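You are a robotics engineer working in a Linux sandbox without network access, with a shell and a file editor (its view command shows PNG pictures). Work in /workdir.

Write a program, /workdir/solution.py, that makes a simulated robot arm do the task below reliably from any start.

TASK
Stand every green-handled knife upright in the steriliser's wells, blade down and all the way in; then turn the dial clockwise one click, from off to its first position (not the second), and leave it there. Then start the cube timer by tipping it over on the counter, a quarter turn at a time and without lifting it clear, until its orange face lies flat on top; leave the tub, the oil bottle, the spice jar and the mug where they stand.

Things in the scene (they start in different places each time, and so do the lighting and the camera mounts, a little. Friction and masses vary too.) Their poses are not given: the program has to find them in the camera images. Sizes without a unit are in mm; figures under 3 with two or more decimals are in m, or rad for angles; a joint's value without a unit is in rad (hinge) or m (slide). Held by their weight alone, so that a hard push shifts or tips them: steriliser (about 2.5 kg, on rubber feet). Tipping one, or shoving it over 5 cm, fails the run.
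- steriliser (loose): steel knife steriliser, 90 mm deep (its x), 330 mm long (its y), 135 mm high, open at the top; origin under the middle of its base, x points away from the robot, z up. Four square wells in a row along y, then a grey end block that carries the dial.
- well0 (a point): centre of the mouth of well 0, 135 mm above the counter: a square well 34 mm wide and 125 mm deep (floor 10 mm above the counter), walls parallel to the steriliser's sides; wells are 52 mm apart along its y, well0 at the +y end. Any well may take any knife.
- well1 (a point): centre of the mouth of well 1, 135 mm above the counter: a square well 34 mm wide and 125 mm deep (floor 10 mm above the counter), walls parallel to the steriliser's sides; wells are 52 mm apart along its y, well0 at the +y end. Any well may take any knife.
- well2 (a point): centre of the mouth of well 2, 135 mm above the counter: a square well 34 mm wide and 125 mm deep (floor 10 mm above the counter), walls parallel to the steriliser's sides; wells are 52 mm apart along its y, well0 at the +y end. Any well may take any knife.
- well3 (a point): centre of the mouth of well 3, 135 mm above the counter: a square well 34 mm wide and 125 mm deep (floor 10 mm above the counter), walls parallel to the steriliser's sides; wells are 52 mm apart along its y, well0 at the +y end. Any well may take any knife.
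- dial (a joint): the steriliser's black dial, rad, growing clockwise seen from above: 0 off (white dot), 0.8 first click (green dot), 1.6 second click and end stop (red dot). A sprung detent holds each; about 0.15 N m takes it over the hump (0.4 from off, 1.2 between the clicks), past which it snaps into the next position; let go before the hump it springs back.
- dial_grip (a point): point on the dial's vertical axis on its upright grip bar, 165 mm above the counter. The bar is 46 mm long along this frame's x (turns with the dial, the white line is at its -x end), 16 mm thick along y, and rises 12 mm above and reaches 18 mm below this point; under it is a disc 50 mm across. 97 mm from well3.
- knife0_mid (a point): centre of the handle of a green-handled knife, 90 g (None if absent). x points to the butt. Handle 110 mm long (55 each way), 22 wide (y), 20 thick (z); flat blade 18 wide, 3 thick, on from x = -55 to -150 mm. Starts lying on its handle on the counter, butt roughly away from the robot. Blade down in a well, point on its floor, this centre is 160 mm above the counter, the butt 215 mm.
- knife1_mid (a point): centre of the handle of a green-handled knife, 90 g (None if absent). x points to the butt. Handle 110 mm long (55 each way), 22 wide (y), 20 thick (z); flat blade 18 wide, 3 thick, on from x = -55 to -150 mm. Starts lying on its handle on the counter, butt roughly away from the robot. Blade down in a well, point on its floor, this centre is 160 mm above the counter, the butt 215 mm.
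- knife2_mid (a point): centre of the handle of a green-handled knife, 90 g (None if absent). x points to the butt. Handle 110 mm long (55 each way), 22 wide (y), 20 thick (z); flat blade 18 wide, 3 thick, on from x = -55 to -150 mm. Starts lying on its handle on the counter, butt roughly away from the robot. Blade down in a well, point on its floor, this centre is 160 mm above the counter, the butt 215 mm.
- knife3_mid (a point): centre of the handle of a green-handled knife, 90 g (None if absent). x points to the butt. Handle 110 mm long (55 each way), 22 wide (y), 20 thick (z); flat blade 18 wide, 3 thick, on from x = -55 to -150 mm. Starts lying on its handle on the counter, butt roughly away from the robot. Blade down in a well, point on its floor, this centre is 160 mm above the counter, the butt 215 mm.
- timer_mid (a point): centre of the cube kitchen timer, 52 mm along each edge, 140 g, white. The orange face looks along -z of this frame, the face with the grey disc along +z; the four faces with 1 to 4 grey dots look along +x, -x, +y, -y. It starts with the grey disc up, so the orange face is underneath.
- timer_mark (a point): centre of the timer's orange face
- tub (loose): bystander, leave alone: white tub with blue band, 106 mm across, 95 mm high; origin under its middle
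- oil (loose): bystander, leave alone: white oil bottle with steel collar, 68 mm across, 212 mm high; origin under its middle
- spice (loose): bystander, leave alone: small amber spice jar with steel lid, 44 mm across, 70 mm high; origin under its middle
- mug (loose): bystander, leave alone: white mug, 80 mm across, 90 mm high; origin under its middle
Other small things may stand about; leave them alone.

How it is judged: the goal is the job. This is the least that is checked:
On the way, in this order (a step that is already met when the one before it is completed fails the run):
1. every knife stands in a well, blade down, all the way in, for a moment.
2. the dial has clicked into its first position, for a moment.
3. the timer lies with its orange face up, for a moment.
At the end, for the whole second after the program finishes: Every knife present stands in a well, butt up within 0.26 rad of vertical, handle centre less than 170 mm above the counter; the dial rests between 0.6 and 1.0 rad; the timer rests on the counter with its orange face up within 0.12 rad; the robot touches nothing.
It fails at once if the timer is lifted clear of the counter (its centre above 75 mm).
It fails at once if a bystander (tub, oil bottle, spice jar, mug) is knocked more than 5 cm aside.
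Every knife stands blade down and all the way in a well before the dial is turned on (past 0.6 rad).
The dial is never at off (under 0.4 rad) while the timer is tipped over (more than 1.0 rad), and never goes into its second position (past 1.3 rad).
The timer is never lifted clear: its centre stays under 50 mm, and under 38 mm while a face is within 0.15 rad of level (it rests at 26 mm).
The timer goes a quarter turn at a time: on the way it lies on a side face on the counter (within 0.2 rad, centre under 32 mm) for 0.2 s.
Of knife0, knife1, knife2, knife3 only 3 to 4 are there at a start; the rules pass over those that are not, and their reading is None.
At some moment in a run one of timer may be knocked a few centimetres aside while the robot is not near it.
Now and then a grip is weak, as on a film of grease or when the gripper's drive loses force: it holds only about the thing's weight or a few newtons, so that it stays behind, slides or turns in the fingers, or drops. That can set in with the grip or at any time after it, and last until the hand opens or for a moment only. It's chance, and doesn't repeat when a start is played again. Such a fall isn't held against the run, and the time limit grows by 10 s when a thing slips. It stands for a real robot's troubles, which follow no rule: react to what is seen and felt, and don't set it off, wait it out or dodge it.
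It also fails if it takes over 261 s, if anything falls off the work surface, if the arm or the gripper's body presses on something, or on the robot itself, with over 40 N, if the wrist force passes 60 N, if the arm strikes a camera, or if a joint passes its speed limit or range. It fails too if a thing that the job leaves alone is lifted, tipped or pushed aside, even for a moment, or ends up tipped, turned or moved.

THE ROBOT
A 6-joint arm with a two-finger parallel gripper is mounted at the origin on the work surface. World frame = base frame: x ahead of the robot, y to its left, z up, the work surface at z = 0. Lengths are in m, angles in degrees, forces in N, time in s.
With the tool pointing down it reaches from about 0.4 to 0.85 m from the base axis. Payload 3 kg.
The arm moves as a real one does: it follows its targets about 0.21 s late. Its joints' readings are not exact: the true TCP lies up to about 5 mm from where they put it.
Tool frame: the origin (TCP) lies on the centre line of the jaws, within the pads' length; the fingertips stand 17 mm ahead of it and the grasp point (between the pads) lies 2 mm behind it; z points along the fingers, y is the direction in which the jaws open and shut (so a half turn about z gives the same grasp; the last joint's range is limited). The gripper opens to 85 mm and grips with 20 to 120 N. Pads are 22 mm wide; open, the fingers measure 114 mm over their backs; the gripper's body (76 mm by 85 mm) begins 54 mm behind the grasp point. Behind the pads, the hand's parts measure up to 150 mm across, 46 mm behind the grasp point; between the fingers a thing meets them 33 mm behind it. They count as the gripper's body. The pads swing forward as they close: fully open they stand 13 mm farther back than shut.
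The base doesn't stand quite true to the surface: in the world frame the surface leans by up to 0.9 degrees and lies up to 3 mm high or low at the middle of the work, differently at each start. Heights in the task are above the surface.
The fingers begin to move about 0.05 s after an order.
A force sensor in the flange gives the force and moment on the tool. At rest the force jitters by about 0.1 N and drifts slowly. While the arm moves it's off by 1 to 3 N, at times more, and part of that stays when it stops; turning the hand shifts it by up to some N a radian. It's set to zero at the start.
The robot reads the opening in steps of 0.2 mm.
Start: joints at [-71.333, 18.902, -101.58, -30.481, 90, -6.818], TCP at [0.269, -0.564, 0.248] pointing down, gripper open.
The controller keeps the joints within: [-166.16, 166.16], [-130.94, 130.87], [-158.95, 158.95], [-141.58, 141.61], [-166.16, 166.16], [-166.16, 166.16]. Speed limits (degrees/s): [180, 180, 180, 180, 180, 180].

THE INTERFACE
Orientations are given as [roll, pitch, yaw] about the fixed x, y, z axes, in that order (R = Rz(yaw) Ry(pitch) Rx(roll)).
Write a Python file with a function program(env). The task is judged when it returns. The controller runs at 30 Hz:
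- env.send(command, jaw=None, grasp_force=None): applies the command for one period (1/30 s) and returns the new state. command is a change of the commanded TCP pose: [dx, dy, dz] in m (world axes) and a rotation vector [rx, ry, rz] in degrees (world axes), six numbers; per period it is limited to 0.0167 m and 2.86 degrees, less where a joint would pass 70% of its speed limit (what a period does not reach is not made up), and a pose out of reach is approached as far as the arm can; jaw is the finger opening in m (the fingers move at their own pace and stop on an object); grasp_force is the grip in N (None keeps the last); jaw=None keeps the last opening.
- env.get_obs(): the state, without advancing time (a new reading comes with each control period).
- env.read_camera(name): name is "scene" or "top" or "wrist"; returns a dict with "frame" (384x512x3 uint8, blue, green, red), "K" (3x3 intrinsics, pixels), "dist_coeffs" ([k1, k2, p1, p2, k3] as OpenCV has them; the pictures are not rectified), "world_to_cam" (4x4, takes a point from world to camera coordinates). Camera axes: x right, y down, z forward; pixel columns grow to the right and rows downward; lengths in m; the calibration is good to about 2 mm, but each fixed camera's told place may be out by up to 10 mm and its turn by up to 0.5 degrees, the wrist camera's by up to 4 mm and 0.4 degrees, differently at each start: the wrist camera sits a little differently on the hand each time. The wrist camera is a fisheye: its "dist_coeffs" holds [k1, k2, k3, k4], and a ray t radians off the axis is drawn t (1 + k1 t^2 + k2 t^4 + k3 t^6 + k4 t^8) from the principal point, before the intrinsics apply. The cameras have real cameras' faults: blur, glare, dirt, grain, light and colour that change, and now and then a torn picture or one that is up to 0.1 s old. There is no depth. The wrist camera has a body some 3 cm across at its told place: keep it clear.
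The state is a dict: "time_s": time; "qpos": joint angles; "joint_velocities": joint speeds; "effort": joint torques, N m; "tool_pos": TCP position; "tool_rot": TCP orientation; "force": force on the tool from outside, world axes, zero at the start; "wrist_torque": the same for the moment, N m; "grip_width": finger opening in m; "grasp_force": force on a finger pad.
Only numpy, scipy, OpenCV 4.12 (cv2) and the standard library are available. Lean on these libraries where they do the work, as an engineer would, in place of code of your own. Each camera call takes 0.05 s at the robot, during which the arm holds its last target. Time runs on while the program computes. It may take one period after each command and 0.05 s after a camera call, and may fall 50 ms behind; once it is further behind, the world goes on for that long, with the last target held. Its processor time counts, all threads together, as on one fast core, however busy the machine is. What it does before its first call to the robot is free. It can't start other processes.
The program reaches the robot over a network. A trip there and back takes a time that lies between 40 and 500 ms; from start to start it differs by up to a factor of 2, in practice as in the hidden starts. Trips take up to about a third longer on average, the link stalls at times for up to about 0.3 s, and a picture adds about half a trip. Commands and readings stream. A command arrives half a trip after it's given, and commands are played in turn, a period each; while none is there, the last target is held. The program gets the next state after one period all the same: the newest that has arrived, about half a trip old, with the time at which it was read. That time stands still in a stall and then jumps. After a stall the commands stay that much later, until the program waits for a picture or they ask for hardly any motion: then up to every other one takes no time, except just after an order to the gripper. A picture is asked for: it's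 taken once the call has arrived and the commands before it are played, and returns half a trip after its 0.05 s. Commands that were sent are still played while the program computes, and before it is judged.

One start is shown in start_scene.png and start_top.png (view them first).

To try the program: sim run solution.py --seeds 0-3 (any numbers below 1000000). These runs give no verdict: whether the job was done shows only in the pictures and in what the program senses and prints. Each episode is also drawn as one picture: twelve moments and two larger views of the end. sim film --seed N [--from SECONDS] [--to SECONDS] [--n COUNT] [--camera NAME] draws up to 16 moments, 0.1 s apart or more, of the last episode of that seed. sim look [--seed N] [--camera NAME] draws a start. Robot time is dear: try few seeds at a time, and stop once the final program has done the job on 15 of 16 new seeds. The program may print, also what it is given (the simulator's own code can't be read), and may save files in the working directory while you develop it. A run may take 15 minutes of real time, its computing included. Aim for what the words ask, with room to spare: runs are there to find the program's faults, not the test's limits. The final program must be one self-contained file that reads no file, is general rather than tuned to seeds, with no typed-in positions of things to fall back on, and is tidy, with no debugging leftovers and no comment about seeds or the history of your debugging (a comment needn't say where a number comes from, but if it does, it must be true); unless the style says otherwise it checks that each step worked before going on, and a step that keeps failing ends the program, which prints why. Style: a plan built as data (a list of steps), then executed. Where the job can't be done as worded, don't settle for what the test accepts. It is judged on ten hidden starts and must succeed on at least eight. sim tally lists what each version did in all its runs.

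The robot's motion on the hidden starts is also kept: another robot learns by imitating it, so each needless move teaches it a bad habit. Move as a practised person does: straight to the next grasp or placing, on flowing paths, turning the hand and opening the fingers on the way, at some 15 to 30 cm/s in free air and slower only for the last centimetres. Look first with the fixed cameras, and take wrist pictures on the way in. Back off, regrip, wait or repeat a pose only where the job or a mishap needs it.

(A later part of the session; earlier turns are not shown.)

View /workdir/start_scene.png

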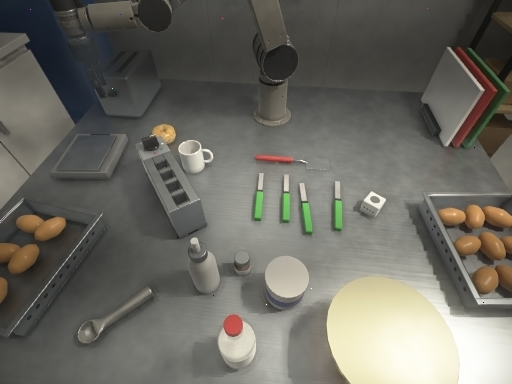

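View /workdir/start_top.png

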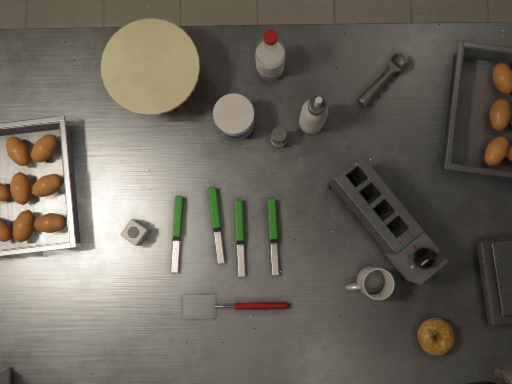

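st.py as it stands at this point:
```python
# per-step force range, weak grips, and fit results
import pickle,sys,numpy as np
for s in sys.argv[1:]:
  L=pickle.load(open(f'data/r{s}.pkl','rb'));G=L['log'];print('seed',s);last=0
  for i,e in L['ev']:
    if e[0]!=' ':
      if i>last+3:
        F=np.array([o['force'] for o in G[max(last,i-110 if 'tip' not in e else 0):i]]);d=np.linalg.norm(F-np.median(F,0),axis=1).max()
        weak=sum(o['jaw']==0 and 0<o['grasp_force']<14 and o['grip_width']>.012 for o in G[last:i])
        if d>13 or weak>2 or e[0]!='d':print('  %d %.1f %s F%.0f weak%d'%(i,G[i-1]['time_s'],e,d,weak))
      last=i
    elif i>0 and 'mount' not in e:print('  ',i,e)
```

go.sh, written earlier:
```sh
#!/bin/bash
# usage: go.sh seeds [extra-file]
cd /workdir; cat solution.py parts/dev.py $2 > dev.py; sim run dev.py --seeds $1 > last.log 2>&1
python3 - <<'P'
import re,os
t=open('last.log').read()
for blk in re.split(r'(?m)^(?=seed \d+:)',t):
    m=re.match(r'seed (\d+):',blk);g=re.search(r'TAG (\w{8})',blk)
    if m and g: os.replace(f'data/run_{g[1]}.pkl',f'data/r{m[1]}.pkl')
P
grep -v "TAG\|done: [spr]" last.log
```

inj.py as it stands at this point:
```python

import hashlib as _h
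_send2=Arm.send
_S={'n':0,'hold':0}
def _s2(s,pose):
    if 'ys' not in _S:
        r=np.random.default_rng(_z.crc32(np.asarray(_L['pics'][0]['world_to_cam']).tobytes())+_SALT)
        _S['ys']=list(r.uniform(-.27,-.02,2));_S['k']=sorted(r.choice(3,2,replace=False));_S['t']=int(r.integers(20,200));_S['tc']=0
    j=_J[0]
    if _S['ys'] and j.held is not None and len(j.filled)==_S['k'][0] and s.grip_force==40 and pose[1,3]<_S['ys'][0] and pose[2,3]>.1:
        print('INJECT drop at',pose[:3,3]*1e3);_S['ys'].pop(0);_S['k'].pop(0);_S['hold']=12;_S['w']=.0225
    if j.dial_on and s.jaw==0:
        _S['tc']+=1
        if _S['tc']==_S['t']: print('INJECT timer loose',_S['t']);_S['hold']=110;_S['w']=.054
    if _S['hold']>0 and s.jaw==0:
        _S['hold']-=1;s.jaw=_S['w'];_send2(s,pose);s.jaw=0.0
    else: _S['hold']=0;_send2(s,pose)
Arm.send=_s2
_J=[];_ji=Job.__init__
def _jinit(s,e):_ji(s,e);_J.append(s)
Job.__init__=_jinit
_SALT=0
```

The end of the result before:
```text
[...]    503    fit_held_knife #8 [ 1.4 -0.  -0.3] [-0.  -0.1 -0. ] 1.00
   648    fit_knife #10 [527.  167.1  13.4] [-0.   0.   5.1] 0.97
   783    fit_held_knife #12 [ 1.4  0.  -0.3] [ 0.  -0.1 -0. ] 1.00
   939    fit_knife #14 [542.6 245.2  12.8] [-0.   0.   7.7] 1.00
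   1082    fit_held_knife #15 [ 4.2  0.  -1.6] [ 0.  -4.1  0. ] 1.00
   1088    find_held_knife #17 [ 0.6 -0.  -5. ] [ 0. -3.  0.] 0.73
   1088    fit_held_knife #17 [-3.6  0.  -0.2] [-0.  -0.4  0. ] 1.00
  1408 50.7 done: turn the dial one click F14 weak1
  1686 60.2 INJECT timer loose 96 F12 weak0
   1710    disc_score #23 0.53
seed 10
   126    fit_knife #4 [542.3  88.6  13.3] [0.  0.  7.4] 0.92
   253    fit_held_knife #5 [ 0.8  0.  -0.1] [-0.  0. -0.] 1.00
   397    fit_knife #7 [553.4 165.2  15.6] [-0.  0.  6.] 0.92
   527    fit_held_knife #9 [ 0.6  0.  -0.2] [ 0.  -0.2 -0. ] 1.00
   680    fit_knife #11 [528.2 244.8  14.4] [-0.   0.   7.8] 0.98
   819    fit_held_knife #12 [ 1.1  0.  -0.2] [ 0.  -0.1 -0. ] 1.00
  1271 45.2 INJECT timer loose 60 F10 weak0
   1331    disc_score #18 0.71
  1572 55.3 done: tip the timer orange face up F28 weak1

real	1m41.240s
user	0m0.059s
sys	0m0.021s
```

```bash
cd /workdir; python3 - <<'E'
s=open('inj.py').read()
s=s.replace("s.grip_force==40 and","not j.unsure and").replace("    if _S['hold']>0 and","    if j.dial_touched and 'd' not in _S:\n        _S['d']=1\n        if _S['t']%2==0: print('INJECT dial');_S['hold']=60;_S['w']=.04\n    if _S['hold']>0 and")
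open('inj.py','w').write(s)
E
time ./go.sh 8-11 inj.py; python3 st.py 8 9 10 11| grep -v "find_ster\|timer_near"
```

```text
seed 8: ran (94.43 s, 1.16 s of it while the program computed)
  peaks (forces smoothed over 0.04 s; joint_speed as a share of its limit): {'wrist_N': 26.15, 'joint_speed': 0.56}
      7.9 INJECT drop at [568.7 -58.2 163.7]
      8.5 failed: stand knife 1 in a well: the knife slipped out of the fingers
     20.1 failed: stand knife 1 in a well: the knife had to be laid down for a better grip
     34.8 failed: stand knife 2 in a well: the knife slipped out of the fingers
     84.2 INJECT timer loose 105
     92.9 the job is done
seed 9: ran (89.65 s, 1.18 s of it while the program computed)
  peaks (forces smoothed over 0.04 s; joint_speed as a share of its limit): {'wrist_N': 17.69, 'joint_speed': 0.56}
      8.0 INJECT drop at [601.8 -60.4 178.3]
      8.6 failed: stand knife 1 in a well: the knife slipped out of the fingers
     62.6 INJECT dial
     64.1 failed: turn the dial one click: the dial stands at 5 degrees, not at its first click
     79.2 INJECT timer loose 96
     88.2 the job is done
seed 10: stopped at 58.21 s: the force at the wrist passed 60 N (58.21 s, 0.72 s of it while the program computed)
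  peaks (forces smoothed over 0.04 s; joint_speed as a share of its limit): {'wrist_N': 60.17, 'joint_speed': 0.54}
     35.6 INJECT dial
     37.1 failed: turn the dial one click: the dial stands at 10 degrees, not at its first click
     50.7 INJECT timer loose 60
seed 11: ran (107.62 s, 1.34 s of it while the program computed)
  peaks (forces smoothed over 0.04 s; joint_speed as a share of its limit): {'wrist_N': 18.13, 'joint_speed': 0.56}
      7.9 INJECT drop at [567.1 -31.5 128. ]
      8.5 failed: stand knife 1 in a well: the knife slipped out of the fingers
     61.0 INJECT dial
     62.5 failed: turn the dial one click: the dial stands at 8 degrees, not at its first click
     83.8 INJECT timer loose 30
     87.4 failed: tip the timer onto its side: the wrist camera cannot make out the grey disc on the timer's side
    106.1 the job is done
4 run
seed 8
   112    fit_knife #4 [565.6  -4.5  12.4] [ 0.  0. -5.] 0.92
  193 7.9 INJECT drop at [568.7 -58.2 163.7] F9 weak0
  211 8.5 failed: stand knife 1 in a well: the knife slipped out of the fingers F4 weak0
   235    find_in_well #6 None
   235    find_knives #6 [530.5 153.7  10. ] [ 0.   0.  -3.6] [526.3  78.6  10. ] [0.  0.  3.9] [533.8 243.1  10. ] [ 0.  0. -3.]
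   306    find_in_well #8 None
   306    find_knives #8 [ 597.2 -130.8   10. ] [ 0.   0.  -6.4] [530.2 153.8  10. ] [ 0.   0.  -3.6] [526.2  78.6  10. ] [0.  0.  3.9] [534.6 241.6  10. ] [ 0.   0.  -2.9]
   385    fit_knife #9 [ 597.7 -131.4   11.8] [ 0.  -0.  -7.4] 1.00
  525 20.1 failed: stand knife 1 in a well: the knife had to be laid down for a better grip F3 weak0
   583    fit_knife #10 [559.5  -5.5  11.2] [ 0.  -0.   0.5] 0.99
   702    fit_held_knife #11 [ 1.3  0.  -0.1] [-0.  -0.3  0. ] 1.00
   873    fit_knife #13 [526.8  77.8  11.2] [ 0.  -0.   2.7] 0.93
  948 34.8 failed: stand knife 2 in a well: the knife slipped out of the fingers F9 weak12
   983    fit_knife #14 [527.2  76.6  11.8] [-0.  -0.   2.8] 0.95
   1110    fit_held_knife #15 [ 1.   0.  -0.2] [-0.  -0.4 -0. ] 1.00
   1313    fit_knife #17 [531.7 152.4  11.5] [ 0.  -0.  -2.6] 0.91
   1446    fit_held_knife #19 [ 0.4  0.  -0.3] [-0.  -0.4  0. ] 1.00
   1660    fit_knife #21 [537.1 240.6  12.8] [ 0.   0.  -1.7] 0.92
   1800    fit_held_knife #22 [ 0.1 -0.  -0.4] [-0.  -0.5 -0. ] 1.00
   2080    read_dial #26 47.50 8.09
  2367 84.2 INJECT timer loose 105 F24 weak1
   2382    disc_score #28 0.64
  2625 92.9 done: tip the timer orange face up F26 weak1
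seed 9
   117    fit_knife #4 [561.6   7.8  13.9] [0.  0.  4.4] 0.99
  198 8.0 INJECT drop at [601.8 -60.4 178.3] F10 weak0
  215 8.6 failed: stand knife 1 in a well: the knife slipped out of the fingers F4 weak0
   235    find_in_well #6 None
   235    find_knives #6 [539.5 243.7  10. ] [0.  0.  7.9] [523.1 165.9  10. ] [0.  0.  5.6] [524.1  77.9  10. ] [ 0.  0. -8.]
   307    find_in_well #8 None
   307    find_knives #8 [522.6 165.9  10. ] [0.  0.  5.3] [539.7 243.5  10. ] [0.  0.  7.9] [524.1  78.   10. ] [ 0.   0.  -8.3] [626.9 -80.9  10. ] [  0.    0.  -22.4]
   392    fit_knife #9 [627.6 -81.   12.9] [ -0.    0.  -22.2] 1.00
   506    fit_held_knife #10 [0.4 0.  0.1] [ 0.  -0.9  0. ] 1.00
  607 23.0 done: stand knife 1 in a well F2 weak77
   682    fit_knife #12 [527.5  77.8  13. ] [-0.   0.  -8.9] 1.00
   809    fit_held_knife #13 [ 0.8 -0.  -0.3] [ 0.  -0.1 -0. ] 1.00
   1016    fit_knife #15 [526.9 167.   13.2] [-0.  0.  5.] 0.95
   1151    fit_held_knife #17 [ 1.4  0.  -0.3] [-0. -0. -0.] 1.00
   1368    fit_knife #19 [544.1 245.3  13.8] [-0.   0.   7.7] 0.92
   1510    fit_held_knife #20 [ 0.9 -0.  -0.3] [-0.  -0.2  0. ] 1.00
  1746 62.6 INJECT dial F8 weak1
   1791    read_dial #24 5.00 3.83
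  1791 64.1 failed: turn the dial one click: the dial stands at 5 degrees, not at its first click F8 weak0
   1798    find_knives #26 
   1841    read_dial #28 0.00 4.16
   1841    read_dial #28 0.00 5.45
   1935    read_dial #29 47.50 2.83
  1935 69.7 done: turn the dial one click F15 weak1
  2213 79.2 INJECT timer loose 96 F4 weak0
   2237    disc_score #31 0.57
  2478 88.2 done: tip the timer orange face up F17 weak0
seed 10
   126    fit_knife #4 [542.8  88.7  13.6] [-0.   0.   7.3] 0.91
   253    fit_held_knife #5 [ 0.7 -0.  -0.2] [ 0.  -0.1 -0. ] 1.00
   397    fit_knife #7 [549.9 164.7  13.6] [-0.   0.   5.9] 0.98
   527    fit_held_knife #9 [ 1.1  0.  -0.1] [ 0.  -0.1 -0. ] 1.00
   680    fit_knife #11 [528.6 244.8  14.1] [-0.   0.   7.8] 0.92
   819    fit_held_knife #12 [ 0.  -0.  -0.1] [-0.  -0.1  0. ] 1.00
  986 35.6 INJECT dial F16 weak1
   1031    read_dial #16 10.00 9.56
  1031 37.1 failed: turn the dial one click: the dial stands at 10 degrees, not at its first click F10 weak0
   1038    find_knives #18 
   1081    read_dial #20 2.50 4.08
   1081    read_dial #20 0.00 8.39
   1175    read_dial #21 45.00 8.58
  1415 50.7 INJECT timer loose 60 F3 weak0
   1475    disc_score #23 0.71
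seed 11
   113    fit_knife #4 [529.9   6.9   9.8] [0.  0.  5.7] 1.00
  190 7.9 INJECT drop at [567.1 -31.5 128. ] F11 weak0
  208 8.5 failed: stand knife 1 in a well: the knife slipped out of the fingers F3 weak0
   228    find_in_well #6 None
   228    find_knives #6 [551.7 152.7  10. ] [ 0.   0.  -6.8] [551.8 237.9  10. ] [0.  0.  0.4] [565.3  78.4  10. ] [0.  0.  0.2]
   299    find_in_well #8 None
   299    find_knives #8 [552.9 152.4  10. ] [ 0.   0.  -6.9] [566.8  78.5  10. ] [0.  0.  0.1] [552.2 237.9  10. ] [0.  0.  0.5] [565.3 -21.8  10. ] [0. 0. 1.]
   386    fit_knife #9 [566.8 -21.4   9.5] [0.  0.  0.2] 0.92
   506    fit_held_knife #10 [0.6 0.  0.1] [-0.  -0.7  0. ] 1.00
   674    fit_knife #12 [568.6  81.1   8.1] [ 0.  -0.  -0.1] 0.96
   802    fit_held_knife #13 [ 0.9 -0.  -0.1] [ 0.  -0.6  0. ] 1.00
   983    fit_knife #15 [556.7 154.3   9. ] [-0.  -0.  -7.2] 0.89
   1117    fit_held_knife #17 [ 0.1 -0.  -0.1] [ 0.  -0.9  0. ] 1.00
   1300    fit_knife #19 [555.6 239.6   7.9] [-0. -0.  1.] 0.94
   1442    fit_held_knife #20 [ 0.6  0.  -0.3] [-0.  -0.6 -0. ] 1.00
  1678 61.0 INJECT dial F13 weak1
   1723    read_dial #24 7.50 6.44
  1723 62.5 failed: turn the dial one click: the dial stands at 8 degrees, not at its first click F10 weak0
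   1730    find_knives #26 
   1773    read_dial #28 -5.00 2.96
   1773    read_dial #28 -2.50 10.52
   1868    read_dial #29 45.00 7.78
  1868 68.2 done: turn the dial one click F18 weak1
  2316 83.8 INJECT timer loose 30 F4 weak1
   2407    disc_score #33 0.15
   2410    disc_score #34 0.15
   2413    disc_score #35 0.15
  2413 87.4 failed: tip the timer onto its side: the wrist camera cannot make out the grey disc on the timer's side F9 weak0
   2473    disc_score #37 0.84
   2703    disc_score #39 0.67
  2703 97.8 done: tip the timer onto its side F16 weak1
  2945 106.1 done: tip the timer orange face up F14 weak2

real	2m33.485s
user	0m0.064s
sys	0m0.007s
```

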